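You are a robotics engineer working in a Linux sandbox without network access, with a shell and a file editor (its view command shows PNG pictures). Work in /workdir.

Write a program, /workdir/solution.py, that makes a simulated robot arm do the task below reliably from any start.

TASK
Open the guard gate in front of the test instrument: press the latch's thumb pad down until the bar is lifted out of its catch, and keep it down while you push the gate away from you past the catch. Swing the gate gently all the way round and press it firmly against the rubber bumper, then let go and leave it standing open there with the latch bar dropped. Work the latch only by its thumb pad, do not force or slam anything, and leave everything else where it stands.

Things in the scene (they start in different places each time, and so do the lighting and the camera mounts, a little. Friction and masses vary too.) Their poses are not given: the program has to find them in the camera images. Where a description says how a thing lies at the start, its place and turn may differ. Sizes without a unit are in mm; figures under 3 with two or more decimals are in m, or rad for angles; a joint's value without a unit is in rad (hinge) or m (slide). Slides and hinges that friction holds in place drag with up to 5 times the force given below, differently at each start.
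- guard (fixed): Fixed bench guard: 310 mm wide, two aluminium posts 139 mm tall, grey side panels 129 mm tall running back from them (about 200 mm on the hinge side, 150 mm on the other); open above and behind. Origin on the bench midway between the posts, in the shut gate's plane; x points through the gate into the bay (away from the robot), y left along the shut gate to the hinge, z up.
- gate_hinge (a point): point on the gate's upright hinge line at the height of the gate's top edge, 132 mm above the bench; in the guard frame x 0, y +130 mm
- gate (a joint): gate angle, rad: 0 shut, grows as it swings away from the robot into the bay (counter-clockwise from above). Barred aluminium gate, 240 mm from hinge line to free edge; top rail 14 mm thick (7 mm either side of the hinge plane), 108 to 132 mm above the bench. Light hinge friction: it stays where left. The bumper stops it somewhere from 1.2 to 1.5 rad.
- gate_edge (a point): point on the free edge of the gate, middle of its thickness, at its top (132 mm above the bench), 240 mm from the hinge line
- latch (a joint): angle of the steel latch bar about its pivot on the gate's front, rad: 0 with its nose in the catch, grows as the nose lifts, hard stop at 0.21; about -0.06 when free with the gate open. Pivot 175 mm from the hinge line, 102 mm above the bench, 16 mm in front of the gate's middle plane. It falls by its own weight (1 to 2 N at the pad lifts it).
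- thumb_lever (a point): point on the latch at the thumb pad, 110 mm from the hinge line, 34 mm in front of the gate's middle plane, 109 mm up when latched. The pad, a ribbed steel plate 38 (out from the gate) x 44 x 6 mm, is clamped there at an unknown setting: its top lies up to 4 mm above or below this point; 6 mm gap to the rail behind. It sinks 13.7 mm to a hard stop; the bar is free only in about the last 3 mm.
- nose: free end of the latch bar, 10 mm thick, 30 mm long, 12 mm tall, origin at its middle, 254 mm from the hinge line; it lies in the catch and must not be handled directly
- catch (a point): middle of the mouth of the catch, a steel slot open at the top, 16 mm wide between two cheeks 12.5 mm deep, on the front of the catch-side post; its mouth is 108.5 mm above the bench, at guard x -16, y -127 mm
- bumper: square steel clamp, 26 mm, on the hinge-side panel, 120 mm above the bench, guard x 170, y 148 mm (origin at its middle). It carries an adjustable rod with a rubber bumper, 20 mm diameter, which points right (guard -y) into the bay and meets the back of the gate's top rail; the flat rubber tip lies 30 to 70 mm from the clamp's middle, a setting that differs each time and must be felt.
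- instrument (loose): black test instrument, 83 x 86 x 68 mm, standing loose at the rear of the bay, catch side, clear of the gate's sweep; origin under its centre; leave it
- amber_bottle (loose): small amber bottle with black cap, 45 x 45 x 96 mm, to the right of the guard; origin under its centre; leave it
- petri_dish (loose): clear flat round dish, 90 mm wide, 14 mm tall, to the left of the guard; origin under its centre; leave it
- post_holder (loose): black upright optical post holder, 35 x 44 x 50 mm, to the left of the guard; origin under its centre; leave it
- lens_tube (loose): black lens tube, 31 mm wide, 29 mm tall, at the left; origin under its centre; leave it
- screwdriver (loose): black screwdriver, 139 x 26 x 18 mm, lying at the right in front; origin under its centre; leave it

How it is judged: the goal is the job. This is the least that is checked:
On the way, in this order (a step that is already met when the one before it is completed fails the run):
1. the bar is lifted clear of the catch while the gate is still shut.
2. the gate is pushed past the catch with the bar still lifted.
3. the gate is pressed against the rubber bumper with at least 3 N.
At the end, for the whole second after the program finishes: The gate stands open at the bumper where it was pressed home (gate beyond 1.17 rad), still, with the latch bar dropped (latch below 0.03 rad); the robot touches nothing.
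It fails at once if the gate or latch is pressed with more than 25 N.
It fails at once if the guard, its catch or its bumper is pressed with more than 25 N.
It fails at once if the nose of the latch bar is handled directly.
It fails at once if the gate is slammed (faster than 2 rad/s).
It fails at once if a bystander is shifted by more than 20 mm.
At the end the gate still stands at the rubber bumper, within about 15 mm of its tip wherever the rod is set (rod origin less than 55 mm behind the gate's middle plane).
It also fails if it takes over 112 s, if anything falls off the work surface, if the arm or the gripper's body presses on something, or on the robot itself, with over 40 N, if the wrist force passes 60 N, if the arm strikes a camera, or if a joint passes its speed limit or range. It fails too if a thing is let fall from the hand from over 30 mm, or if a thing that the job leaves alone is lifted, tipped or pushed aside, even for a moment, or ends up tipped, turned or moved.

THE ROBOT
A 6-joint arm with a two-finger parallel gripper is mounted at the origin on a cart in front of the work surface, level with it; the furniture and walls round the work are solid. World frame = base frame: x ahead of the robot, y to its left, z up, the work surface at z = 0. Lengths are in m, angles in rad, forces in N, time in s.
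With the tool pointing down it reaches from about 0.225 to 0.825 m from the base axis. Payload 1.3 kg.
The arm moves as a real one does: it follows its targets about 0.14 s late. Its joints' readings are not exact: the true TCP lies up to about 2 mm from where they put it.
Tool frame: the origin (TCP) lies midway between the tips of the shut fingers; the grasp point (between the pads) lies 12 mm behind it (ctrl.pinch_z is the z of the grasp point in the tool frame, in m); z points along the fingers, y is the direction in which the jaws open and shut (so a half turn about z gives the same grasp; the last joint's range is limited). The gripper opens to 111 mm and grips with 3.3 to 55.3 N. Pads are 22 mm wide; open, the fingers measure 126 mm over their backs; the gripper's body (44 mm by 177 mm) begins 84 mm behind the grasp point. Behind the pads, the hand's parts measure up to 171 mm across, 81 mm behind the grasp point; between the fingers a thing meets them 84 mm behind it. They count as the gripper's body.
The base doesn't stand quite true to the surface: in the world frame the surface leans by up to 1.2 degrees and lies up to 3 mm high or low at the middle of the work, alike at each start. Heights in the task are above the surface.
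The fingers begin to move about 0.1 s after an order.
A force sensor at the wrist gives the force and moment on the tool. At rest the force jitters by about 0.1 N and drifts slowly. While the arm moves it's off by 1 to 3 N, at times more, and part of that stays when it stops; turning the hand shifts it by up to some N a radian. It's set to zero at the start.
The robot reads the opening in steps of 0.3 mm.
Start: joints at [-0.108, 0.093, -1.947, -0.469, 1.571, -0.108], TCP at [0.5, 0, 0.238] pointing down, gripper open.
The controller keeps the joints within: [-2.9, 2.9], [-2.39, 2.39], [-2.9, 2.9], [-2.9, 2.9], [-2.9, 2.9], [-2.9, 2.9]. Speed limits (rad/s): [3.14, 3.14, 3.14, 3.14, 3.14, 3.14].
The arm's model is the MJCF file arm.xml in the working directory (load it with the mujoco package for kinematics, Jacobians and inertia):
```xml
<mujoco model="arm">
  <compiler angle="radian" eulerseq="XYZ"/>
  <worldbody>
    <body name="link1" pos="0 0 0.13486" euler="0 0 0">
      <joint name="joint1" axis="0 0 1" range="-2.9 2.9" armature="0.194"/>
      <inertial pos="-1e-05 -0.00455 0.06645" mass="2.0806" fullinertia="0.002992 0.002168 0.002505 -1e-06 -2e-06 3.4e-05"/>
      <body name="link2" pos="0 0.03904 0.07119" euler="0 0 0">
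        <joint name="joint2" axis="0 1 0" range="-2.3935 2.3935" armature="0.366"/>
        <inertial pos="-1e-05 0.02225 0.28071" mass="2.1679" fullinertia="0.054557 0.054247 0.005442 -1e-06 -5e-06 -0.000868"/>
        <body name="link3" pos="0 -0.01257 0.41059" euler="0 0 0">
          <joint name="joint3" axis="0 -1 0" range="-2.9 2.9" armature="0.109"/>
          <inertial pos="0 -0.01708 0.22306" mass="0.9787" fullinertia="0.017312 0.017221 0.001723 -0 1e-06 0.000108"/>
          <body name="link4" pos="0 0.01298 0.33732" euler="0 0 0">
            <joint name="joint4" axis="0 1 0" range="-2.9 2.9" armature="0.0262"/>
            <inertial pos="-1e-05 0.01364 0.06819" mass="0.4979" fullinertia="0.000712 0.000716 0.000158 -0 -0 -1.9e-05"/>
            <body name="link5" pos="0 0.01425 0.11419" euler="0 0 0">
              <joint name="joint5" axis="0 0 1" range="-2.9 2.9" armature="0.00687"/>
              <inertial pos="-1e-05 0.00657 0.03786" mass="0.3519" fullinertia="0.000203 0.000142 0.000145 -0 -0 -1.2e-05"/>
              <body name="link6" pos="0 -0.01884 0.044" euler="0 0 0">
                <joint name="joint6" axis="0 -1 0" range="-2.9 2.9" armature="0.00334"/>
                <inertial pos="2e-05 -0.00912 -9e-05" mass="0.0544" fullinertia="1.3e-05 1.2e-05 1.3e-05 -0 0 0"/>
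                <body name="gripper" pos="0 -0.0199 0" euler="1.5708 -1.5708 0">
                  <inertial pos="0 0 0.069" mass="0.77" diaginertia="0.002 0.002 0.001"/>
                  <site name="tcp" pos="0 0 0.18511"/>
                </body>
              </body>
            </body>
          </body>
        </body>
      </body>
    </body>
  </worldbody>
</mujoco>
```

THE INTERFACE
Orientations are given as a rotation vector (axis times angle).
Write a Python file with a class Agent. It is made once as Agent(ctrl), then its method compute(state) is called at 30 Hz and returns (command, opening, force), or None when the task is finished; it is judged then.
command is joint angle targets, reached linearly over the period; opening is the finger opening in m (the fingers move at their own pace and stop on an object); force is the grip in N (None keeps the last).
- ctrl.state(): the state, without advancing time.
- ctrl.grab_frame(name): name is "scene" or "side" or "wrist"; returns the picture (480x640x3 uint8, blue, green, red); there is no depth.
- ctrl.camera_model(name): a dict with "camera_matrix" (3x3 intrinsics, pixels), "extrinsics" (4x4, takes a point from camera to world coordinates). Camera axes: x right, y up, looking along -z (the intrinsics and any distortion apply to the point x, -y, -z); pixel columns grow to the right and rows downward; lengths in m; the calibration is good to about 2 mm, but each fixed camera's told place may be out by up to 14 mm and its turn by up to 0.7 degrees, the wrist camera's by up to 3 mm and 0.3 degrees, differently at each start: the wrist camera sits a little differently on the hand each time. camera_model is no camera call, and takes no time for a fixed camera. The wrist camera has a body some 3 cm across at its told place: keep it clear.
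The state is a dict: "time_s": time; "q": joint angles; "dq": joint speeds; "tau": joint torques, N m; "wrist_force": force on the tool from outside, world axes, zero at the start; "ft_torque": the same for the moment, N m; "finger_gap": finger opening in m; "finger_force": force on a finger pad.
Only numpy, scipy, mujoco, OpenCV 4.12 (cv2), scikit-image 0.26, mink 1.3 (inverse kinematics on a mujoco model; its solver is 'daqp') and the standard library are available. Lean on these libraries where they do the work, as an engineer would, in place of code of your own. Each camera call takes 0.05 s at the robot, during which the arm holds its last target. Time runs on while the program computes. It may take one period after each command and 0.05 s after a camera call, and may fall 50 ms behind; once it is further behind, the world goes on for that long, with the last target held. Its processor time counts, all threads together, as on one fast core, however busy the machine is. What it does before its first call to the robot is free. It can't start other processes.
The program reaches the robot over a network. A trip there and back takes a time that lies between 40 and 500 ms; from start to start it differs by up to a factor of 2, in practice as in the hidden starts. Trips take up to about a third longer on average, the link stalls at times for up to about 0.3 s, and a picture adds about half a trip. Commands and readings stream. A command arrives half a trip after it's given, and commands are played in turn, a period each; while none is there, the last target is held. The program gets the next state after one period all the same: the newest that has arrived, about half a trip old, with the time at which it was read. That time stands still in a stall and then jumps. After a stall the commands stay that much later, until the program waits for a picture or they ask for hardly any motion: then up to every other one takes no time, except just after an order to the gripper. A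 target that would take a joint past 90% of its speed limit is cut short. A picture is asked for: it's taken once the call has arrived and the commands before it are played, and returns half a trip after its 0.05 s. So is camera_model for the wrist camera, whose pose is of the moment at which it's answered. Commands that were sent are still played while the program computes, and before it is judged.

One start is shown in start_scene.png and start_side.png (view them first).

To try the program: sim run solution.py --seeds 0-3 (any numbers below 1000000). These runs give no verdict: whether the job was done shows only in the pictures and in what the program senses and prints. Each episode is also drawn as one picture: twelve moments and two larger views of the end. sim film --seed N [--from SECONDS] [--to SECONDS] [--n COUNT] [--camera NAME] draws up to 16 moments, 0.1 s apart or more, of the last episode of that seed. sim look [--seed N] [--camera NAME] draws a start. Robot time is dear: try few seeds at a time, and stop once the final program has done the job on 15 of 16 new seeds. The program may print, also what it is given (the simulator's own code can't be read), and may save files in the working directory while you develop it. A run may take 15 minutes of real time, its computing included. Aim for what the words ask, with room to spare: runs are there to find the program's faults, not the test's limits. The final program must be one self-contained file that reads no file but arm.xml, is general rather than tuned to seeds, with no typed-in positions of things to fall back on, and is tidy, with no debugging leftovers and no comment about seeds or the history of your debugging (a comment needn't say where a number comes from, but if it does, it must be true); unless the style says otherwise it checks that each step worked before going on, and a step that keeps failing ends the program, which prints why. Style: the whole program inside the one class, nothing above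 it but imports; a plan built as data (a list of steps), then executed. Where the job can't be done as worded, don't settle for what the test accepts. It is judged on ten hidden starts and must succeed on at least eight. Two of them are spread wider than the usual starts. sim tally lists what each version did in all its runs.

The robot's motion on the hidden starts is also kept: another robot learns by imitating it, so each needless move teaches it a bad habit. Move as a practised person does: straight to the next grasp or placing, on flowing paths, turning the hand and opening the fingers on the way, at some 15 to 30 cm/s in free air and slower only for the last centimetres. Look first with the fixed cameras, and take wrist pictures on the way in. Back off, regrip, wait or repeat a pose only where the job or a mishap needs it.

View /workdir/start_scene.png

View /workdir/start_side.png

```bash
cd /workdir; ls -la; cat arm.xml; sim --help; nproc
```

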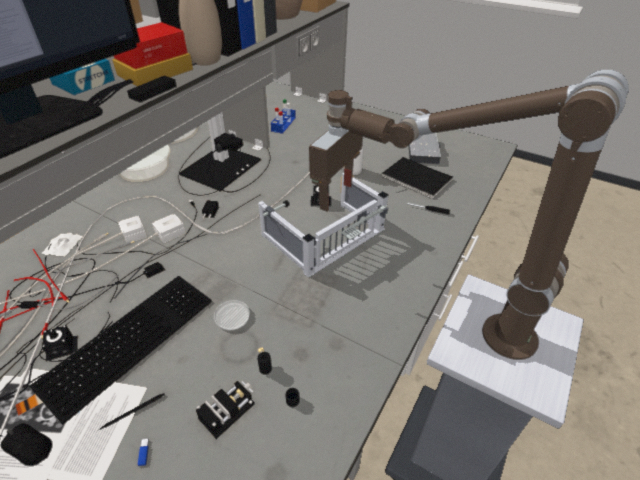

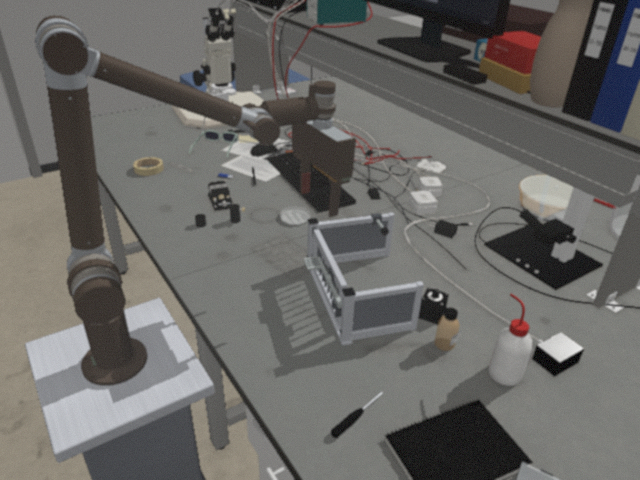

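```text
total 1024
drwxr-xr-x  3 agent agent   4096 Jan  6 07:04 .
drwxr-xr-x 23 root  root    4096 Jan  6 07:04 ..
-rw-r--r--  1 agent agent   2086 Jan  1  1970 arm.xml
drwxr-xr-x  2 agent agent   4096 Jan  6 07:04 pics
-rw-r--r--  1 agent agent 505611 Jan  1  1970 start_scene.png
-rw-r--r--  1 agent agent 521235 Jan  1  1970 start_side.png
<mujoco model="arm">
  <compiler angle="radian" eulerseq="XYZ"/>
  <worldbody>
    <body name="link1" pos="0 0 0.13486" euler="0 0 0">
      <joint name="joint1" axis="0 0 1" range="-2.9 2.9" armature="0.194"/>
      <inertial pos="-1e-05 -0.00455 0.06645" mass="2.0806" fullinertia="0.002992 0.002168 0.002505 -1e-06 -2e-06 3.4e-05"/>
      <body name="link2" pos="0 0.03904 0.07119" euler="0 0 0">
        <joint name="joint2" axis="0 1 0" range="-2.3935 2.3935" armature="0.366"/>
        <inertial pos="-1e-05 0.02225 0.28071" mass="2.1679" fullinertia="0.054557 0.054247 0.005442 -1e-06 -5e-06 -0.000868"/>
        <body name="link3" pos="0 -0.01257 0.41059" euler="0 0 0">
          <joint name="joint3" axis="0 -1 0" range="-2.9 2.9" armature="0.109"/>
          <inertial pos="0 -0.01708 0.22306" mass="0.9787" fullinertia="0.017312 0.017221 0.001723 -0 1e-06 0.000108"/>
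          <body name="link4" pos="0 0.01298 0.33732" euler="0 0 0">
            <joint name="joint4" axis="0 1 0" range="-2.9 2.9" armature="0.0262"/>
            <inertial pos="-1e-05 0.01364 0.06819" mass="0.4979" fullinertia="0.000712 0.000716 0.000158 -0 -0 -1.9e-05"/>
            <body name="link5" pos="0 0.01425 0.11419" euler="0 0 0">
              <joint name="joint5" axis="0 0 1" range="-2.9 2.9" armature="0.00687"/>
              <inertial pos="-1e-05 0.00657 0.03786" mass="0.3519" fullinertia="0.000203 0.000142 0.000145 -0 -0 -1.2e-05"/>
              <body name="link6" pos="0 -0.01884 0.044" euler="0 0 0">
                <joint name="joint6" axis="0 -1 0" range="-2.9 2.9" armature="0.00334"/>
                <inertial pos="2e-05 -0.00912 -9e-05" mass="0.0544" fullinertia="1.3e-05 1.2e-05 1.3e-05 -0 0 0"/>
                <body name="gripper" pos="0 -0.0199 0" euler="1.5708 -1.5708 0">
                  <inertial pos="0 0 0.069" mass="0.77" diaginertia="0.002 0.002 0.001"/>
                  <site name="tcp" pos="0 0 0.18511"/>
                </body>
              </body>
            </body>
          </body>
        </body>
      </body>
    </body>
  </worldbody>
</mujoco>usage: sim [-h] {run,look,film,tally} ...

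positional arguments:
  {run,look,film,tally}

options:
  -h, --help            show this help message and exit
4
```

```bash
cd /workdir; for c in run look film tally; do sim $c --help; done; ls pics; sim look --seed 0 --camera wrist; sim look --seed 1; ls pics
```

```bash
cd /workdir; python -c "
import cv2
a=cv2.imread('start_scene.png')[160:300,240:420];b=cv2.imread('start_side.png')[200:350,280:460]
import numpy as np
cv2.imwrite('/tmp/z.png',np.vstack([cv2.resize(a,None,fx=5,fy=5,interpolation=cv2.INTER_CUBIC),cv2.resize(b,None,fx=5,fy=5,interpolation=cv2.INTER_CUBIC)]))"
```

View /tmp/z.png

```text
usage: sim run [-h] [--seeds SEEDS] [--film] program

positional arguments:
  program

options:
  -h, --help     show this help message and exit
  --seeds SEEDS
  --film
usage: sim look [-h] [--seed SEED] [--camera CAMERA]

options:
  -h, --help       show this help message and exit
  --seed SEED
  --camera CAMERA
usage: sim film [-h] [--seed SEED] [--from START] [--to STOP] [--n N]
                [--camera CAMERA]

options:
  -h, --help       show this help message and exit
  --seed SEED
  --from START
  --to STOP
  --n N
  --camera CAMERA
usage: sim tally [-h] [program]

positional arguments:
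  program

options:
  -h, --help  show this help message and exit
picture: /workdir/pics/look_1.png
picture: /workdir/pics/look_2.png
look_1.png
look_2.png
```

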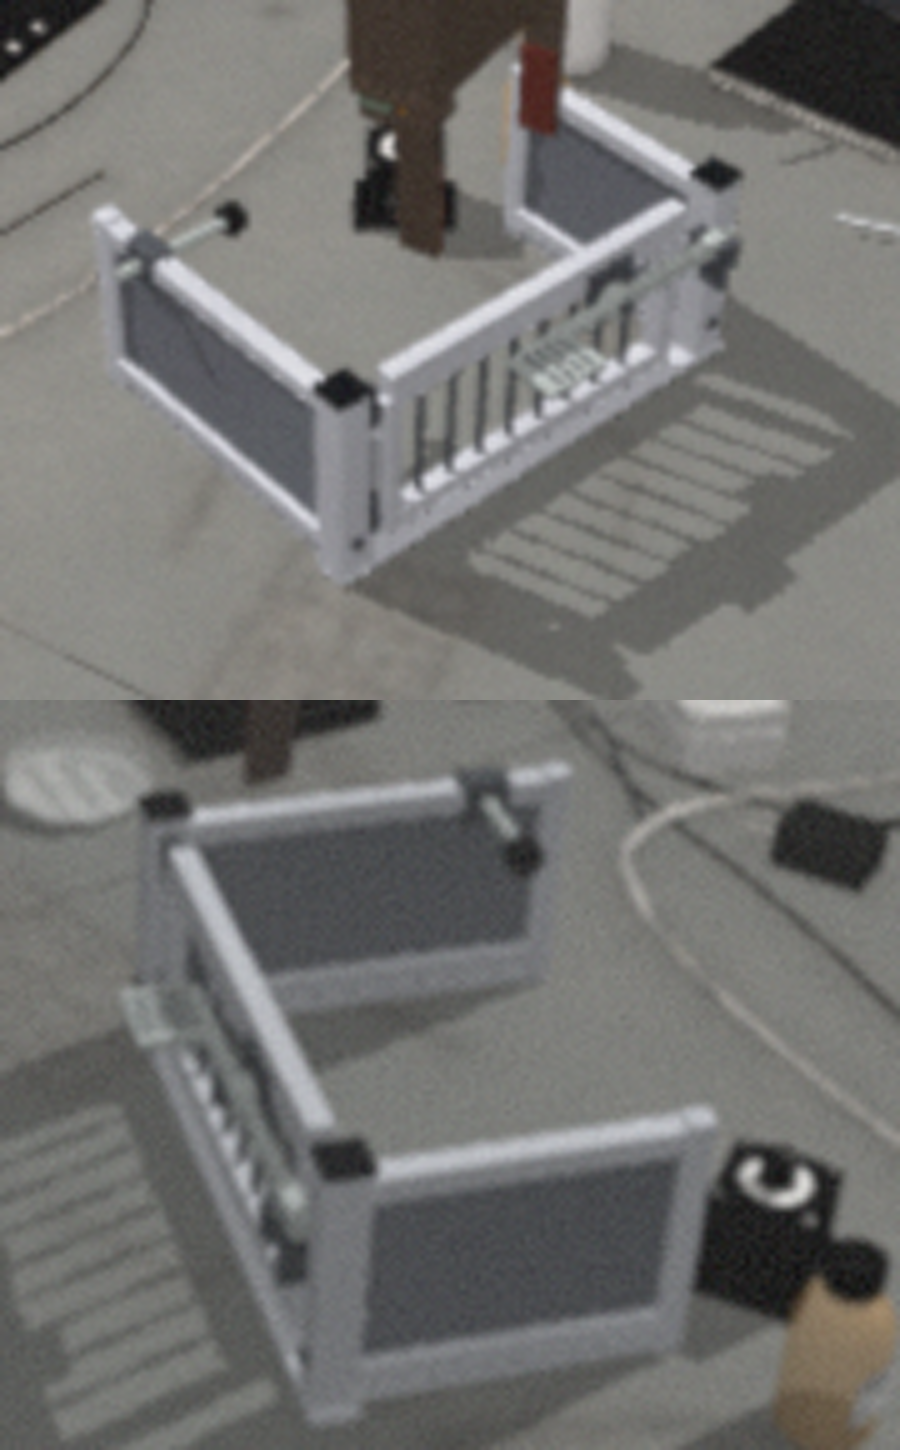

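View /workdir/pics/look_1.png

View /workdir/pics/look_2.png

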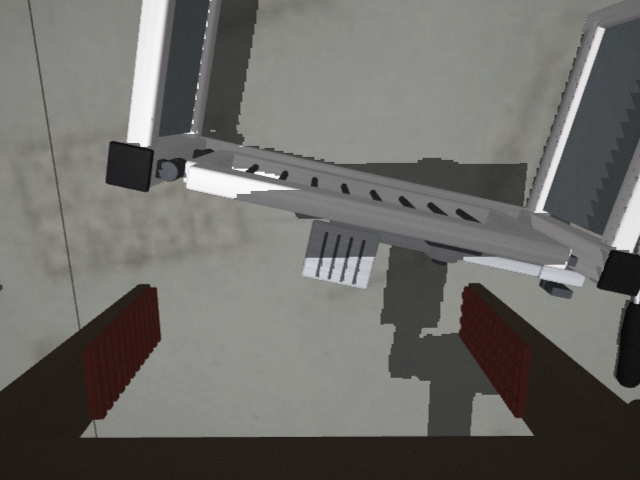

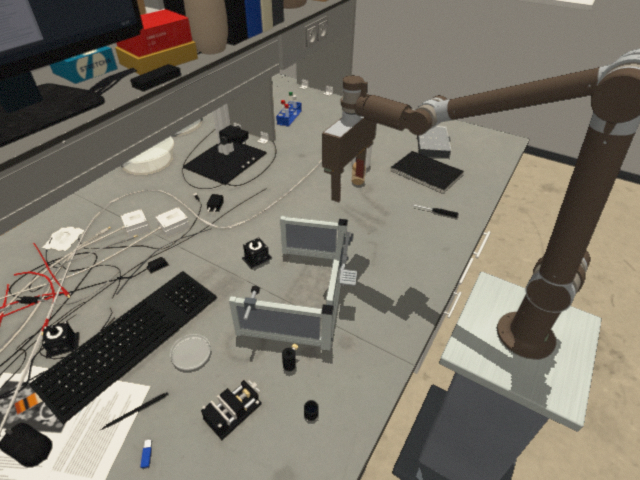

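```bash
cd /workdir; mkdir -p data; cat > cap.py <<'E'
import numpy as np, pickle, os, time
class Agent:
    def __init__(s, ctrl):
        s.c=ctrl
    def compute(s, st):
        d={'st':st}
        for n in ('scene','side','wrist'):
            t=s.c.state()['time_s']
            d[n]=s.c.grab_frame(n); d[n+'_m']=s.c.camera_model(n)
            print(n,t,s.c.state()['time_s'])
        k=len(os.listdir('data'))
        print(k,[a for a in dir(s.c) if a[0]!='_'], s.c.pinch_z)
        if k==0: print(st,d['scene_m'],d['side_m'],d['wrist_m'])
        pickle.dump(d,open('data/s%d_%d.pkl'%(time.time()*1000,os.getpid()),'wb'))
        return None
E
time sim run cap.py --seeds 0-11; ls data
```

```text
seed 0: ran (3.01 s)
  peaks (forces smoothed over 0.04 s; joint_speed as a share of its limit): {'wrist_N': 0.07, 'joint_speed': 0.0}
  printed:
    scene 0.0 0.325
    side 0.325 0.8333
    wrist 0.8333 1.575
    0 ['Unreachable', 'camera_model', 'grab_frame', 'pinch_z', 'state'] -0.0115
    {'time_s': 0.0, 'q': array([-0.11201105,  0.09280553, -1.9539971 , -0.45920854,  1.56507136,
           -0.10772714]), 'dq': array([ 0.00364283, -0.00078225, -0.00073975, -0.00040246, -0.00332588,
           -0.00129075]), 'tau': array([ 2.10387341e-01, -1.65383583e+01,  7.94003000e+00, -1.71403520e+00,
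           -6.77572653e-03,  4.69628020e-03]), 'wrist_force': array([0., 0., 0.]), 'ft_torque': array([-7.89929833e-05, -1.11145651e-03,  6.72331603e-04]), 'finger_force': 0.0, 'finger_gap': 0.111012} {'camera_matrix': array([[435.40322783,   0.        , 310.23409203],
           [  0.        , 435.40322783, 236.28622312],
           [  0.        ,   0.        ,   1.        ]]), 'extrinsics': array([[-0.87326041,  0.31435445, -0.37228691,  0.08835774],
           [-0.48700309, -0.58760553,  0.64617933,  0.7693478 ],
           [-0.0156285 ,  0.7455877 ,  0.66622424,  0.85530448],
           [ 0.        ,  0.        ,  0.        ,  1.        ]])} {'camera_matrix': array([[531.55923096,   0.        , 316.28878177],
           [  0.        , 531.55923096, 242.26535695],
           [  0.        ,   0.        ,   1.        ]]), 'extrinsics': array([[ 0.81229776,  0.33087913, -0.4803034 , -0.09977686],
           [-0.58315685,  0.44660571, -0.67858045, -0.85011613],
           [-0.01002187,  0.8313016 ,  0.55573124,  0.8246744 ],
           [ 0.        ,  0.        ,  0.        ,  1.        ]])} {'camera_matrix': array([[471.59812287,   0.        , 316.99285622],
           [  0.        , 471.59812287, 238.31725656],
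           [  0.        ,   0.        ,   1.        ]]), 'extrinsics': array([[-0.00312701,  0.96891904,  0.24735829,  0.56332651],
           [-0.99999186, -0.00366076,  0.00169792, -0.00505101],
           [ 0.00255067, -0.24735097,  0.96892259,  0.39640371],
           [ 0.        ,  0.        ,  0.        ,  1.        ]])}
seed 1: ran (2.93 s)
  peaks (forces smoothed over 0.04 s; joint_speed as a share of its limit): {'wrist_N': 0.07, 'joint_speed': 0.0}
  printed:
    scene 0.0 0.3083
    side 0.3083 0.7417
    wrist 0.7417 1.5083
    1 ['Unreachable', 'camera_model', 'grab_frame', 'pinch_z', 'state'] -0.0115
seed 2: ran (2.87 s)
  peaks (forces smoothed over 0.04 s; joint_speed as a share of its limit): {'wrist_N': 0.07, 'joint_speed': 0.0}
  printed:
    scene 0.0 0.2833
    side 0.2833 0.7
    wrist 0.7 1.3833
    2 ['Unreachable', 'camera_model', 'grab_frame', 'pinch_z', 'state'] -0.0115
seed 3: ran (3.16 s)
  peaks (forces smoothed over 0.04 s; joint_speed as a share of its limit): {'wrist_N': 0.07, 'joint_speed': 0.0}
  printed:
    scene 0.0 0.375
    side 0.375 0.8833
    wrist 0.8833 1.7083
    3 ['Unreachable', 'camera_model', 'grab_frame', 'pinch_z', 'state'] -0.0115
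seed 4: ran (2.51 s)
  peaks (forces smoothed over 0.04 s; joint_speed as a share of its limit): {'wrist_N': 0.07, 'joint_speed': 0.0}
  printed:
    scene 0.0 0.25
    side 0.25 0.6333
    wrist 0.6333 1.1167
    4 ['Unreachable', 'camera_model', 'grab_frame', 'pinch_z', 'state'] -0.0115
seed 5: ran (2.8 s)
  peaks (forces smoothed over 0.04 s; joint_speed as a share of its limit): {'wrist_N': 0.07, 'joint_speed': 0.0}
  printed:
    scene 0.0 0.4333
    side 0.4333 0.8333
    wrist 0.8333 1.4
    5 ['Unreachable', 'camera_model', 'grab_frame', 'pinch_z', 'state'] -0.0115
seed 6: ran (2.66 s)
  peaks (forces smoothed over 0.04 s; joint_speed as a share of its limit): {'wrist_N': 0.07, 'joint_speed': 0.0}
  printed:
    scene 0.0 0.175
    side 0.175 0.5667
    wrist 0.5667 1.2667
    5 ['Unreachable', 'camera_model', 'grab_frame', 'pinch_z', 'state'] -0.0115
seed 7: ran (2.47 s)
  peaks (forces smoothed over 0.04 s; joint_speed as a share of its limit): {'wrist_N': 0.07, 'joint_speed': 0.0}
  printed:
    scene 0.0 0.275
    side 0.275 0.5583
    wrist 0.5583 1.0583
    7 ['Unreachable', 'camera_model', 'grab_frame', 'pinch_z', 'state'] -0.0115
seed 8: ran (3.09 s)
  peaks (forces smoothed over 0.04 s; joint_speed as a share of its limit): {'wrist_N': 0.07, 'joint_speed': 0.0}
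  printed:
    scene 0.0 0.3583
    side 0.3583 0.8417
    wrist 0.8417 1.6417
    9 ['Unreachable', 'camera_model', 'grab_frame', 'pinch_z', 'state'] -0.0115
seed 9: ran (2.73 s)
  peaks (forces smoothed over 0.04 s; joint_speed as a share of its limit): {'wrist_N': 0.07, 'joint_speed': 0.0}
  printed:
    scene 0.0 0.3083
    side 0.3083 0.7
    wrist 0.7 1.3083
    11 ['Unreachable', 'camera_model', 'grab_frame', 'pinch_z', 'state'] -0.0115
seed 10: ran (2.83 s)
  peaks (forces smoothed over 0.04 s; joint_speed as a share of its limit): {'wrist_N': 0.07, 'joint_speed': 0.0}
  printed:
    scene 0.0 0.2667
    side 0.2667 0.6917
    wrist 0.6917 1.375
    8 ['Unreachable', 'camera_model', 'grab_frame', 'pinch_z', 'state'] -0.0115
seed 11: ran (2.73 s)
  peaks (forces smoothed over 0.04 s; joint_speed as a share of its limit): {'wrist_N': 0.07, 'joint_speed': 0.0}
  printed:
    scene 0.0 0.2833
    side 0.2833 0.75
    wrist 0.75 1.3083
    10 ['Unreachable', 'camera_model', 'grab_frame', 'pinch_z', 'state'] -0.0115
12 run
s1799219115990_966.pkl
s1799219116258_962.pkl
s1799219116496_963.pkl
s1799219116676_964.pkl
s1799219121597_994.pkl
s1799219121944_1000.pkl
s1799219121944_997.pkl
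s1799219122059_1003.pkl
s1799219126405_1032.pkl
s1799219126639_1026.pkl
s1799219126964_1035.pkl
s1799219127071_1029.pkl

real	0m15.544s
user	0m0.027s
sys	0m0.004s
```

```bash
cd /workdir; cat > /tmp/m.py <<'E'
import pickle,glob,cv2,numpy as np
D=[pickle.load(open(f,'rb')) for f in sorted(glob.glob('data/s*.pkl'))]
for n,sl in (('scene',np.s_[110:410,140:540]),('side',np.s_[130:430,150:550]),('wrist',np.s_[:,:])):
    ims=[cv2.resize(d[n][sl],(480,360)) for d in D]
    cv2.imwrite('/tmp/%s.png'%n,np.vstack([np.hstack(ims[i:i+4]) for i in (0,4,8)]))
for d in D: print([ (d[n+'_m']['extrinsics'][:3,3].round(3), d[n+'_m']['camera_matrix'][0,0].round()) for n in ('scene','side','wrist')], d['wrist_m'].keys())
E
python /tmp/m.py
```

View /tmp/scene.png

View /tmp/side.png

View /tmp/wrist.png

```text
[(array([0.088, 0.769, 0.855]), np.float64(435.0)), (array([-0.1  , -0.85 ,  0.825]), np.float64(532.0)), (array([ 0.563, -0.005,  0.396]), np.float64(472.0))] dict_keys(['camera_matrix', 'extrinsics'])
[(array([0.108, 0.79 , 0.85 ]), np.float64(435.0)), (array([-0.082, -0.846,  0.849]), np.float64(532.0)), (array([ 0.563, -0.005,  0.396]), np.float64(472.0))] dict_keys(['camera_matrix', 'extrinsics'])
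[(array([0.081, 0.776, 0.856]), np.float64(435.0)), (array([-0.075, -0.846,  0.845]), np.float64(532.0)), (array([ 0.563, -0.005,  0.396]), np.float64(472.0))] dict_keys(['camera_matrix', 'extrinsics'])
[(array([0.093, 0.789, 0.86 ]), np.float64(435.0)), (array([-0.1  , -0.845,  0.843]), np.float64(532.0)), (array([ 0.563, -0.005,  0.396]), np.float64(472.0))] dict_keys(['camera_matrix', 'extrinsics'])
[(array([0.099, 0.798, 0.879]), np.float64(435.0)), (array([-0.094, -0.847,  0.85 ]), np.float64(532.0)), (array([ 0.563, -0.005,  0.396]), np.float64(472.0))] dict_keys(['camera_matrix', 'extrinsics'])
[(array([0.108, 0.804, 0.879]), np.float64(435.0)), (array([-0.1  , -0.847,  0.855]), np.float64(532.0)), (array([ 0.563, -0.005,  0.396]), np.float64(472.0))] dict_keys(['camera_matrix', 'extrinsics'])
[(array([0.099, 0.802, 0.853]), np.float64(435.0)), (array([-0.076, -0.857,  0.839]), np.float64(532.0)), (array([ 0.563, -0.005,  0.396]), np.float64(472.0))] dict_keys(['camera_matrix', 'extrinsics'])
[(array([0.072, 0.782, 0.847]), np.float64(435.0)), (array([-0.1  , -0.865,  0.824]), np.float64(532.0)), (array([ 0.563, -0.005,  0.396]), np.float64(472.0))] dict_keys(['camera_matrix', 'extrinsics'])
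[(array([0.075, 0.798, 0.851]), np.float64(435.0)), (array([-0.086, -0.823,  0.829]), np.float64(532.0)), (array([ 0.563, -0.005,  0.396]), np.float64(472.0))] dict_keys(['camera_matrix', 'extrinsics'])
[(array([0.078, 0.794, 0.87 ]), np.float64(435.0)), (array([-0.074, -0.846,  0.847]), np.float64(532.0)), (array([ 0.563, -0.005,  0.396]), np.float64(472.0))] dict_keys(['camera_matrix', 'extrinsics'])
[(array([0.074, 0.795, 0.87 ]), np.float64(435.0)), (array([-0.092, -0.853,  0.839]), np.float64(532.0)), (array([ 0.563, -0.005,  0.396]), np.float64(472.0))] dict_keys(['camera_matrix', 'extrinsics'])
[(array([0.08 , 0.806, 0.851]), np.float64(435.0)), (array([-0.083, -0.867,  0.829]), np.float64(532.0)), (array([ 0.563, -0.005,  0.396]), np.float64(472.0))] dict_keys(['camera_matrix', 'extrinsics'])
```

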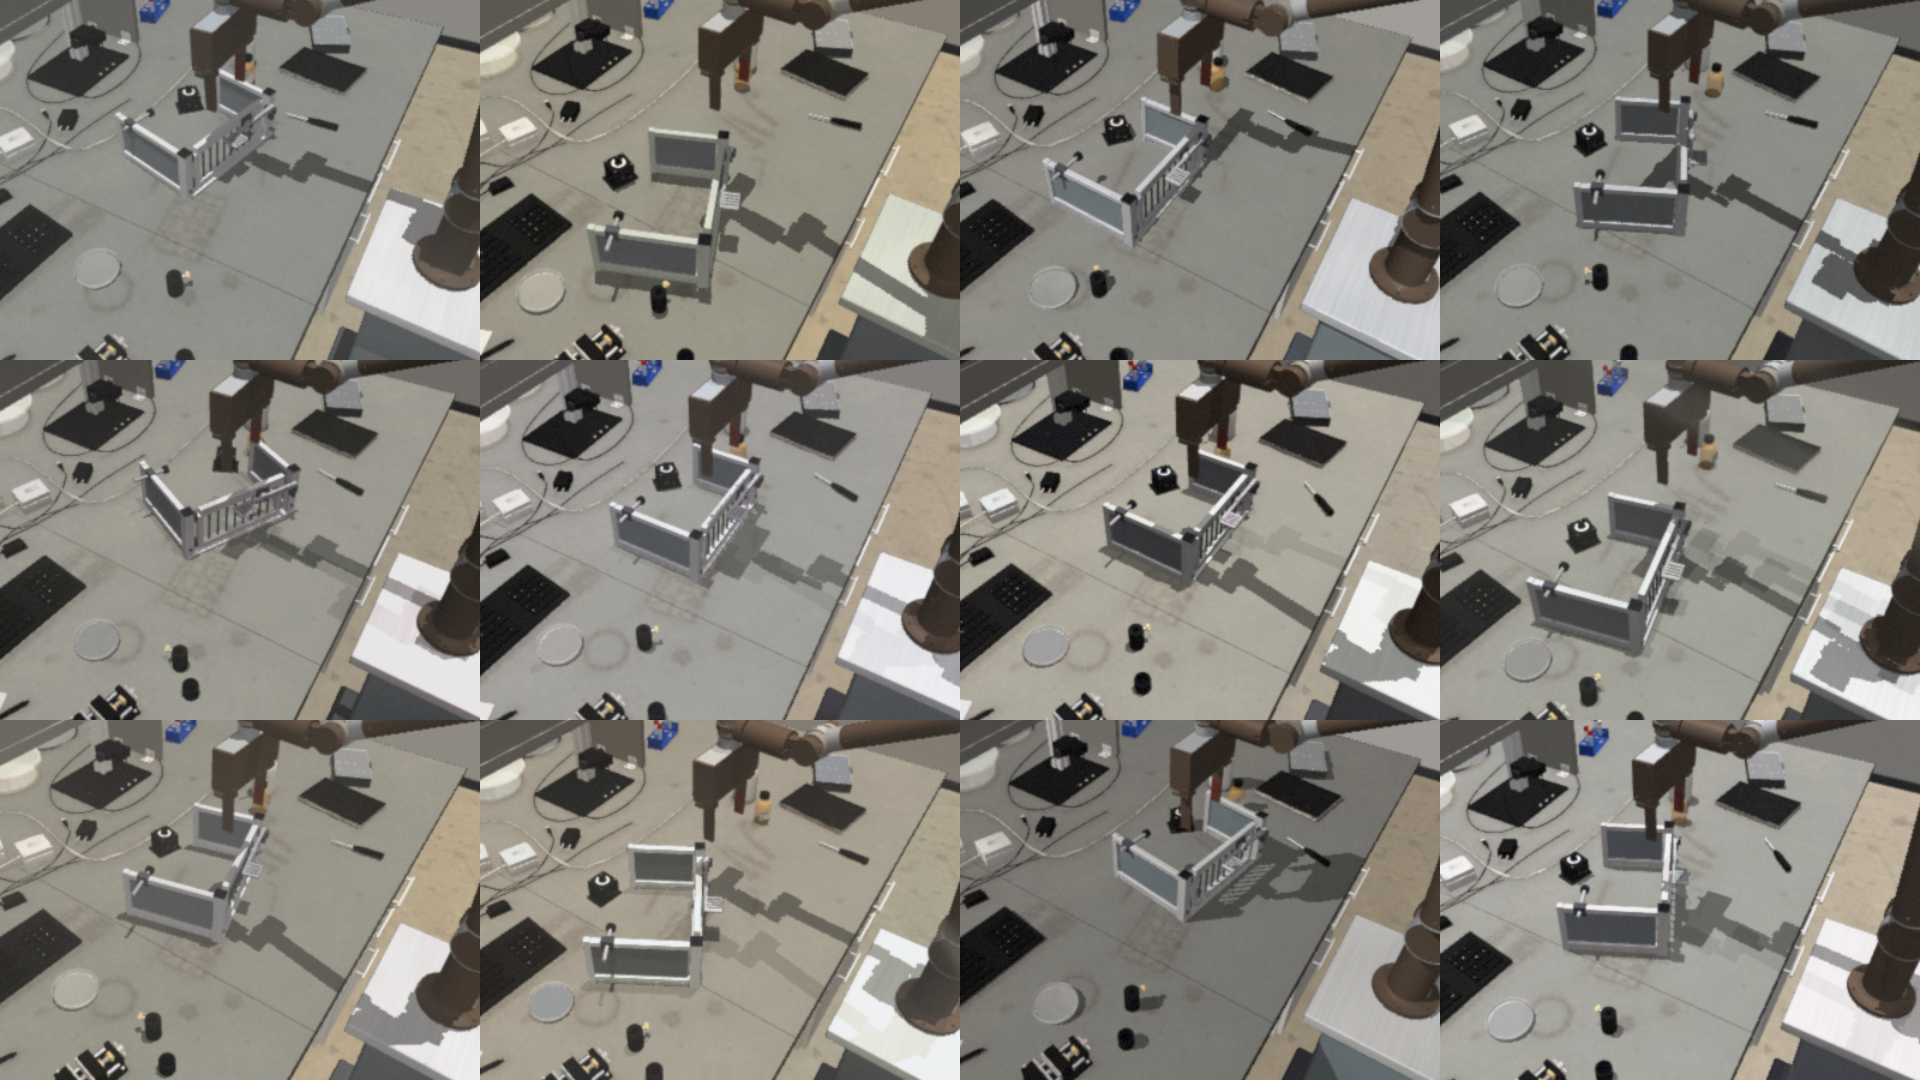

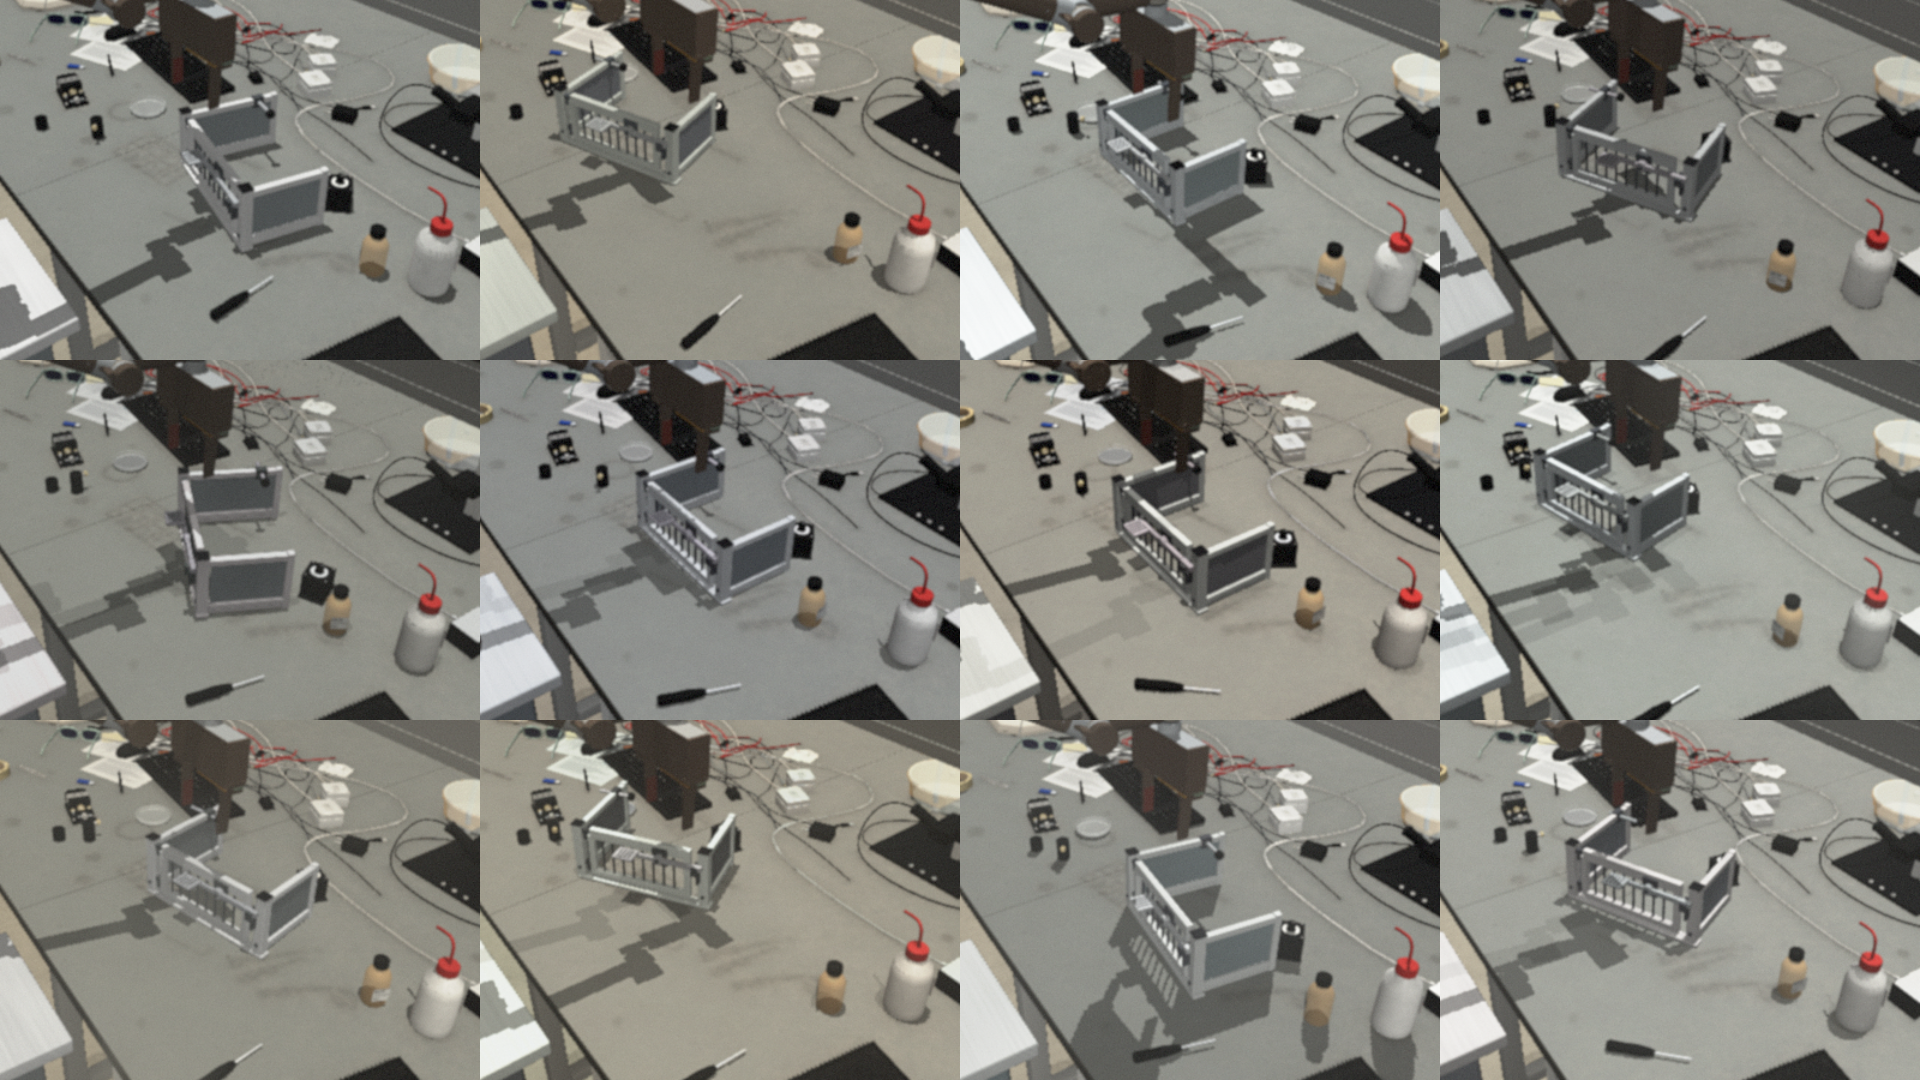

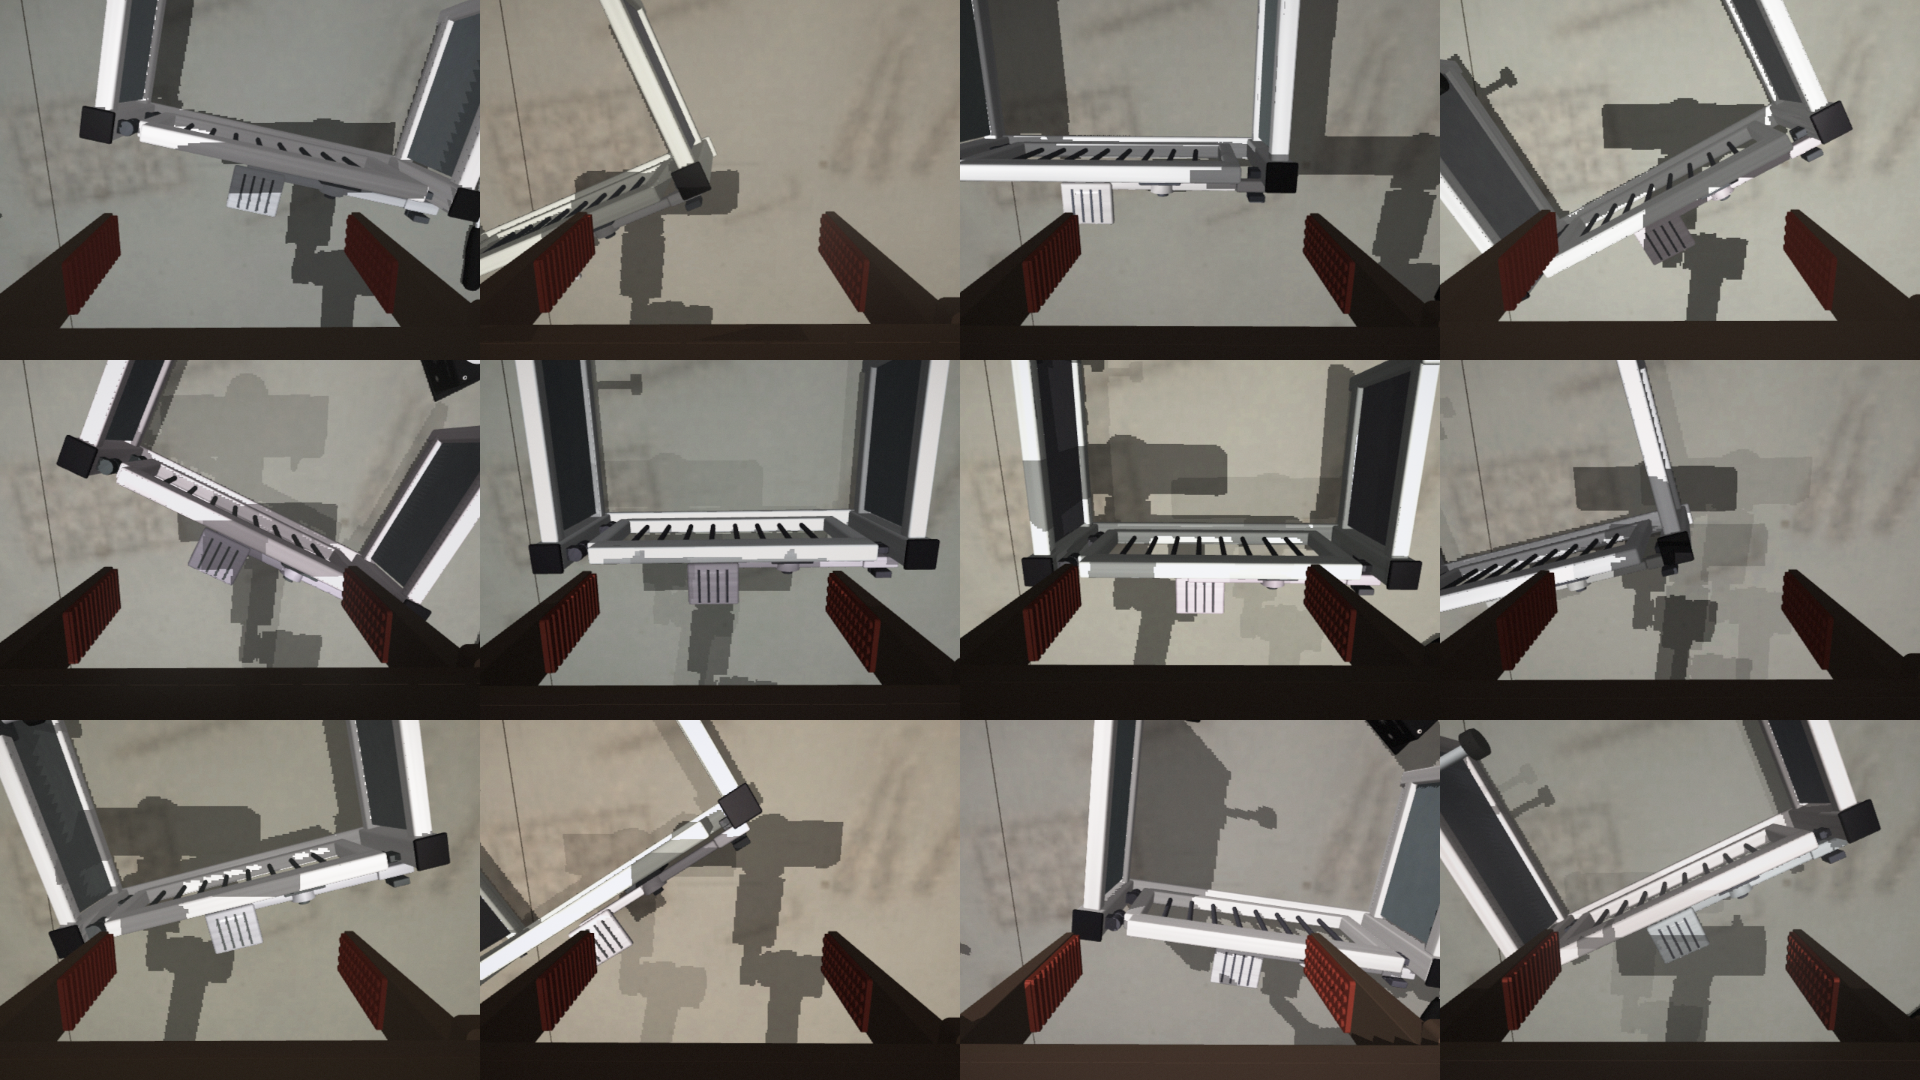

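```bash
cd /workdir; cat > /tmp/m2.py <<'E'
import pickle,glob,cv2,numpy as np,mujoco
np.set_printoptions(precision=4,suppress=True,linewidth=150)
D=[pickle.load(open(f,'rb')) for f in sorted(glob.glob('data/s*.pkl'))]
m=mujoco.MjModel.from_xml_path('arm.xml');dd=mujoco.MjData(m)
for d in D:
    dd.qpos[:]=d['st']['q'];mujoco.mj_kinematics(m,dd)
    T=np.eye(4);T[:3,:3]=dd.site_xmat[0].reshape(3,3);T[:3,3]=dd.site_xpos[0]
    X=np.linalg.inv(T)@d['wrist_m']['extrinsics']
    print(d['st']['q'],T[:3,3],X[:3,3],cv2.Rodrigues(X[:3,:3])[0].ravel())
print(T)
out=[]
for i in (5,6,2):
    out.append(cv2.resize(D[i]['wrist'][140:360],None,fx=3,fy=3,interpolation=cv2.INTER_CUBIC))
cv2.imwrite('/tmp/z.png',np.vstack(out))
E
python /tmp/m2.py
```

View /tmp/z.png

```text
[-0.112   0.0928 -1.954  -0.4592  1.5651 -0.1077] [ 0.4951 -0.0029  0.2338] [ 0.0655  0.0025 -0.1637] [2.0999 2.0973 0.2464]
[-0.112   0.0928 -1.954  -0.4592  1.5651 -0.1076] [ 0.495  -0.0029  0.2338] [ 0.0655  0.0025 -0.1638] [2.1    2.0973 0.2464]
[-0.1119  0.0928 -1.954  -0.4592  1.565  -0.1076] [ 0.495  -0.0029  0.2338] [ 0.0654  0.0025 -0.1638] [2.1    2.0973 0.2464]
[-0.112   0.0928 -1.9541 -0.4592  1.5651 -0.1077] [ 0.495  -0.0029  0.2338] [ 0.0655  0.0025 -0.1638] [2.1    2.0973 0.2463]
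[-0.112   0.0928 -1.954  -0.4592  1.5651 -0.1077] [ 0.495  -0.0029  0.2338] [ 0.0655  0.0025 -0.1638] [2.1    2.0973 0.2463]
[-0.112   0.0928 -1.954  -0.4592  1.565  -0.1076] [ 0.495  -0.0029  0.2338] [ 0.0655  0.0024 -0.1637] [2.1001 2.0972 0.2465]
[-0.112   0.0928 -1.954  -0.4593  1.5651 -0.1077] [ 0.4951 -0.0029  0.2338] [ 0.0655  0.0025 -0.1637] [2.0999 2.0973 0.2464]
[-0.112   0.0928 -1.9541 -0.4593  1.5651 -0.1077] [ 0.4951 -0.0029  0.2338] [ 0.0655  0.0025 -0.1638] [2.0999 2.0973 0.2464]
[-0.112   0.0929 -1.954  -0.4592  1.5651 -0.1077] [ 0.495  -0.0029  0.2338] [ 0.0655  0.0025 -0.1638] [2.1    2.0974 0.2463]
[-0.112   0.0928 -1.9541 -0.4592  1.5651 -0.1076] [ 0.495  -0.0029  0.2338] [ 0.0655  0.0025 -0.1638] [2.1001 2.0973 0.2462]
[-0.1119  0.0928 -1.9541 -0.4593  1.5651 -0.1076] [ 0.495  -0.0029  0.2338] [ 0.0655  0.0025 -0.1638] [2.0999 2.0973 0.2464]
[-0.1119  0.0928 -1.954  -0.4591  1.565  -0.1076] [ 0.495  -0.0029  0.2338] [ 0.0655  0.0025 -0.1637] [2.1    2.0973 0.2464]
[[ 0.9998 -0.0042 -0.0174  0.495 ]
 [-0.0043 -1.     -0.0038 -0.0029]
 [-0.0174  0.0039 -0.9998  0.2338]
 [ 0.      0.      0.      1.    ]]
```

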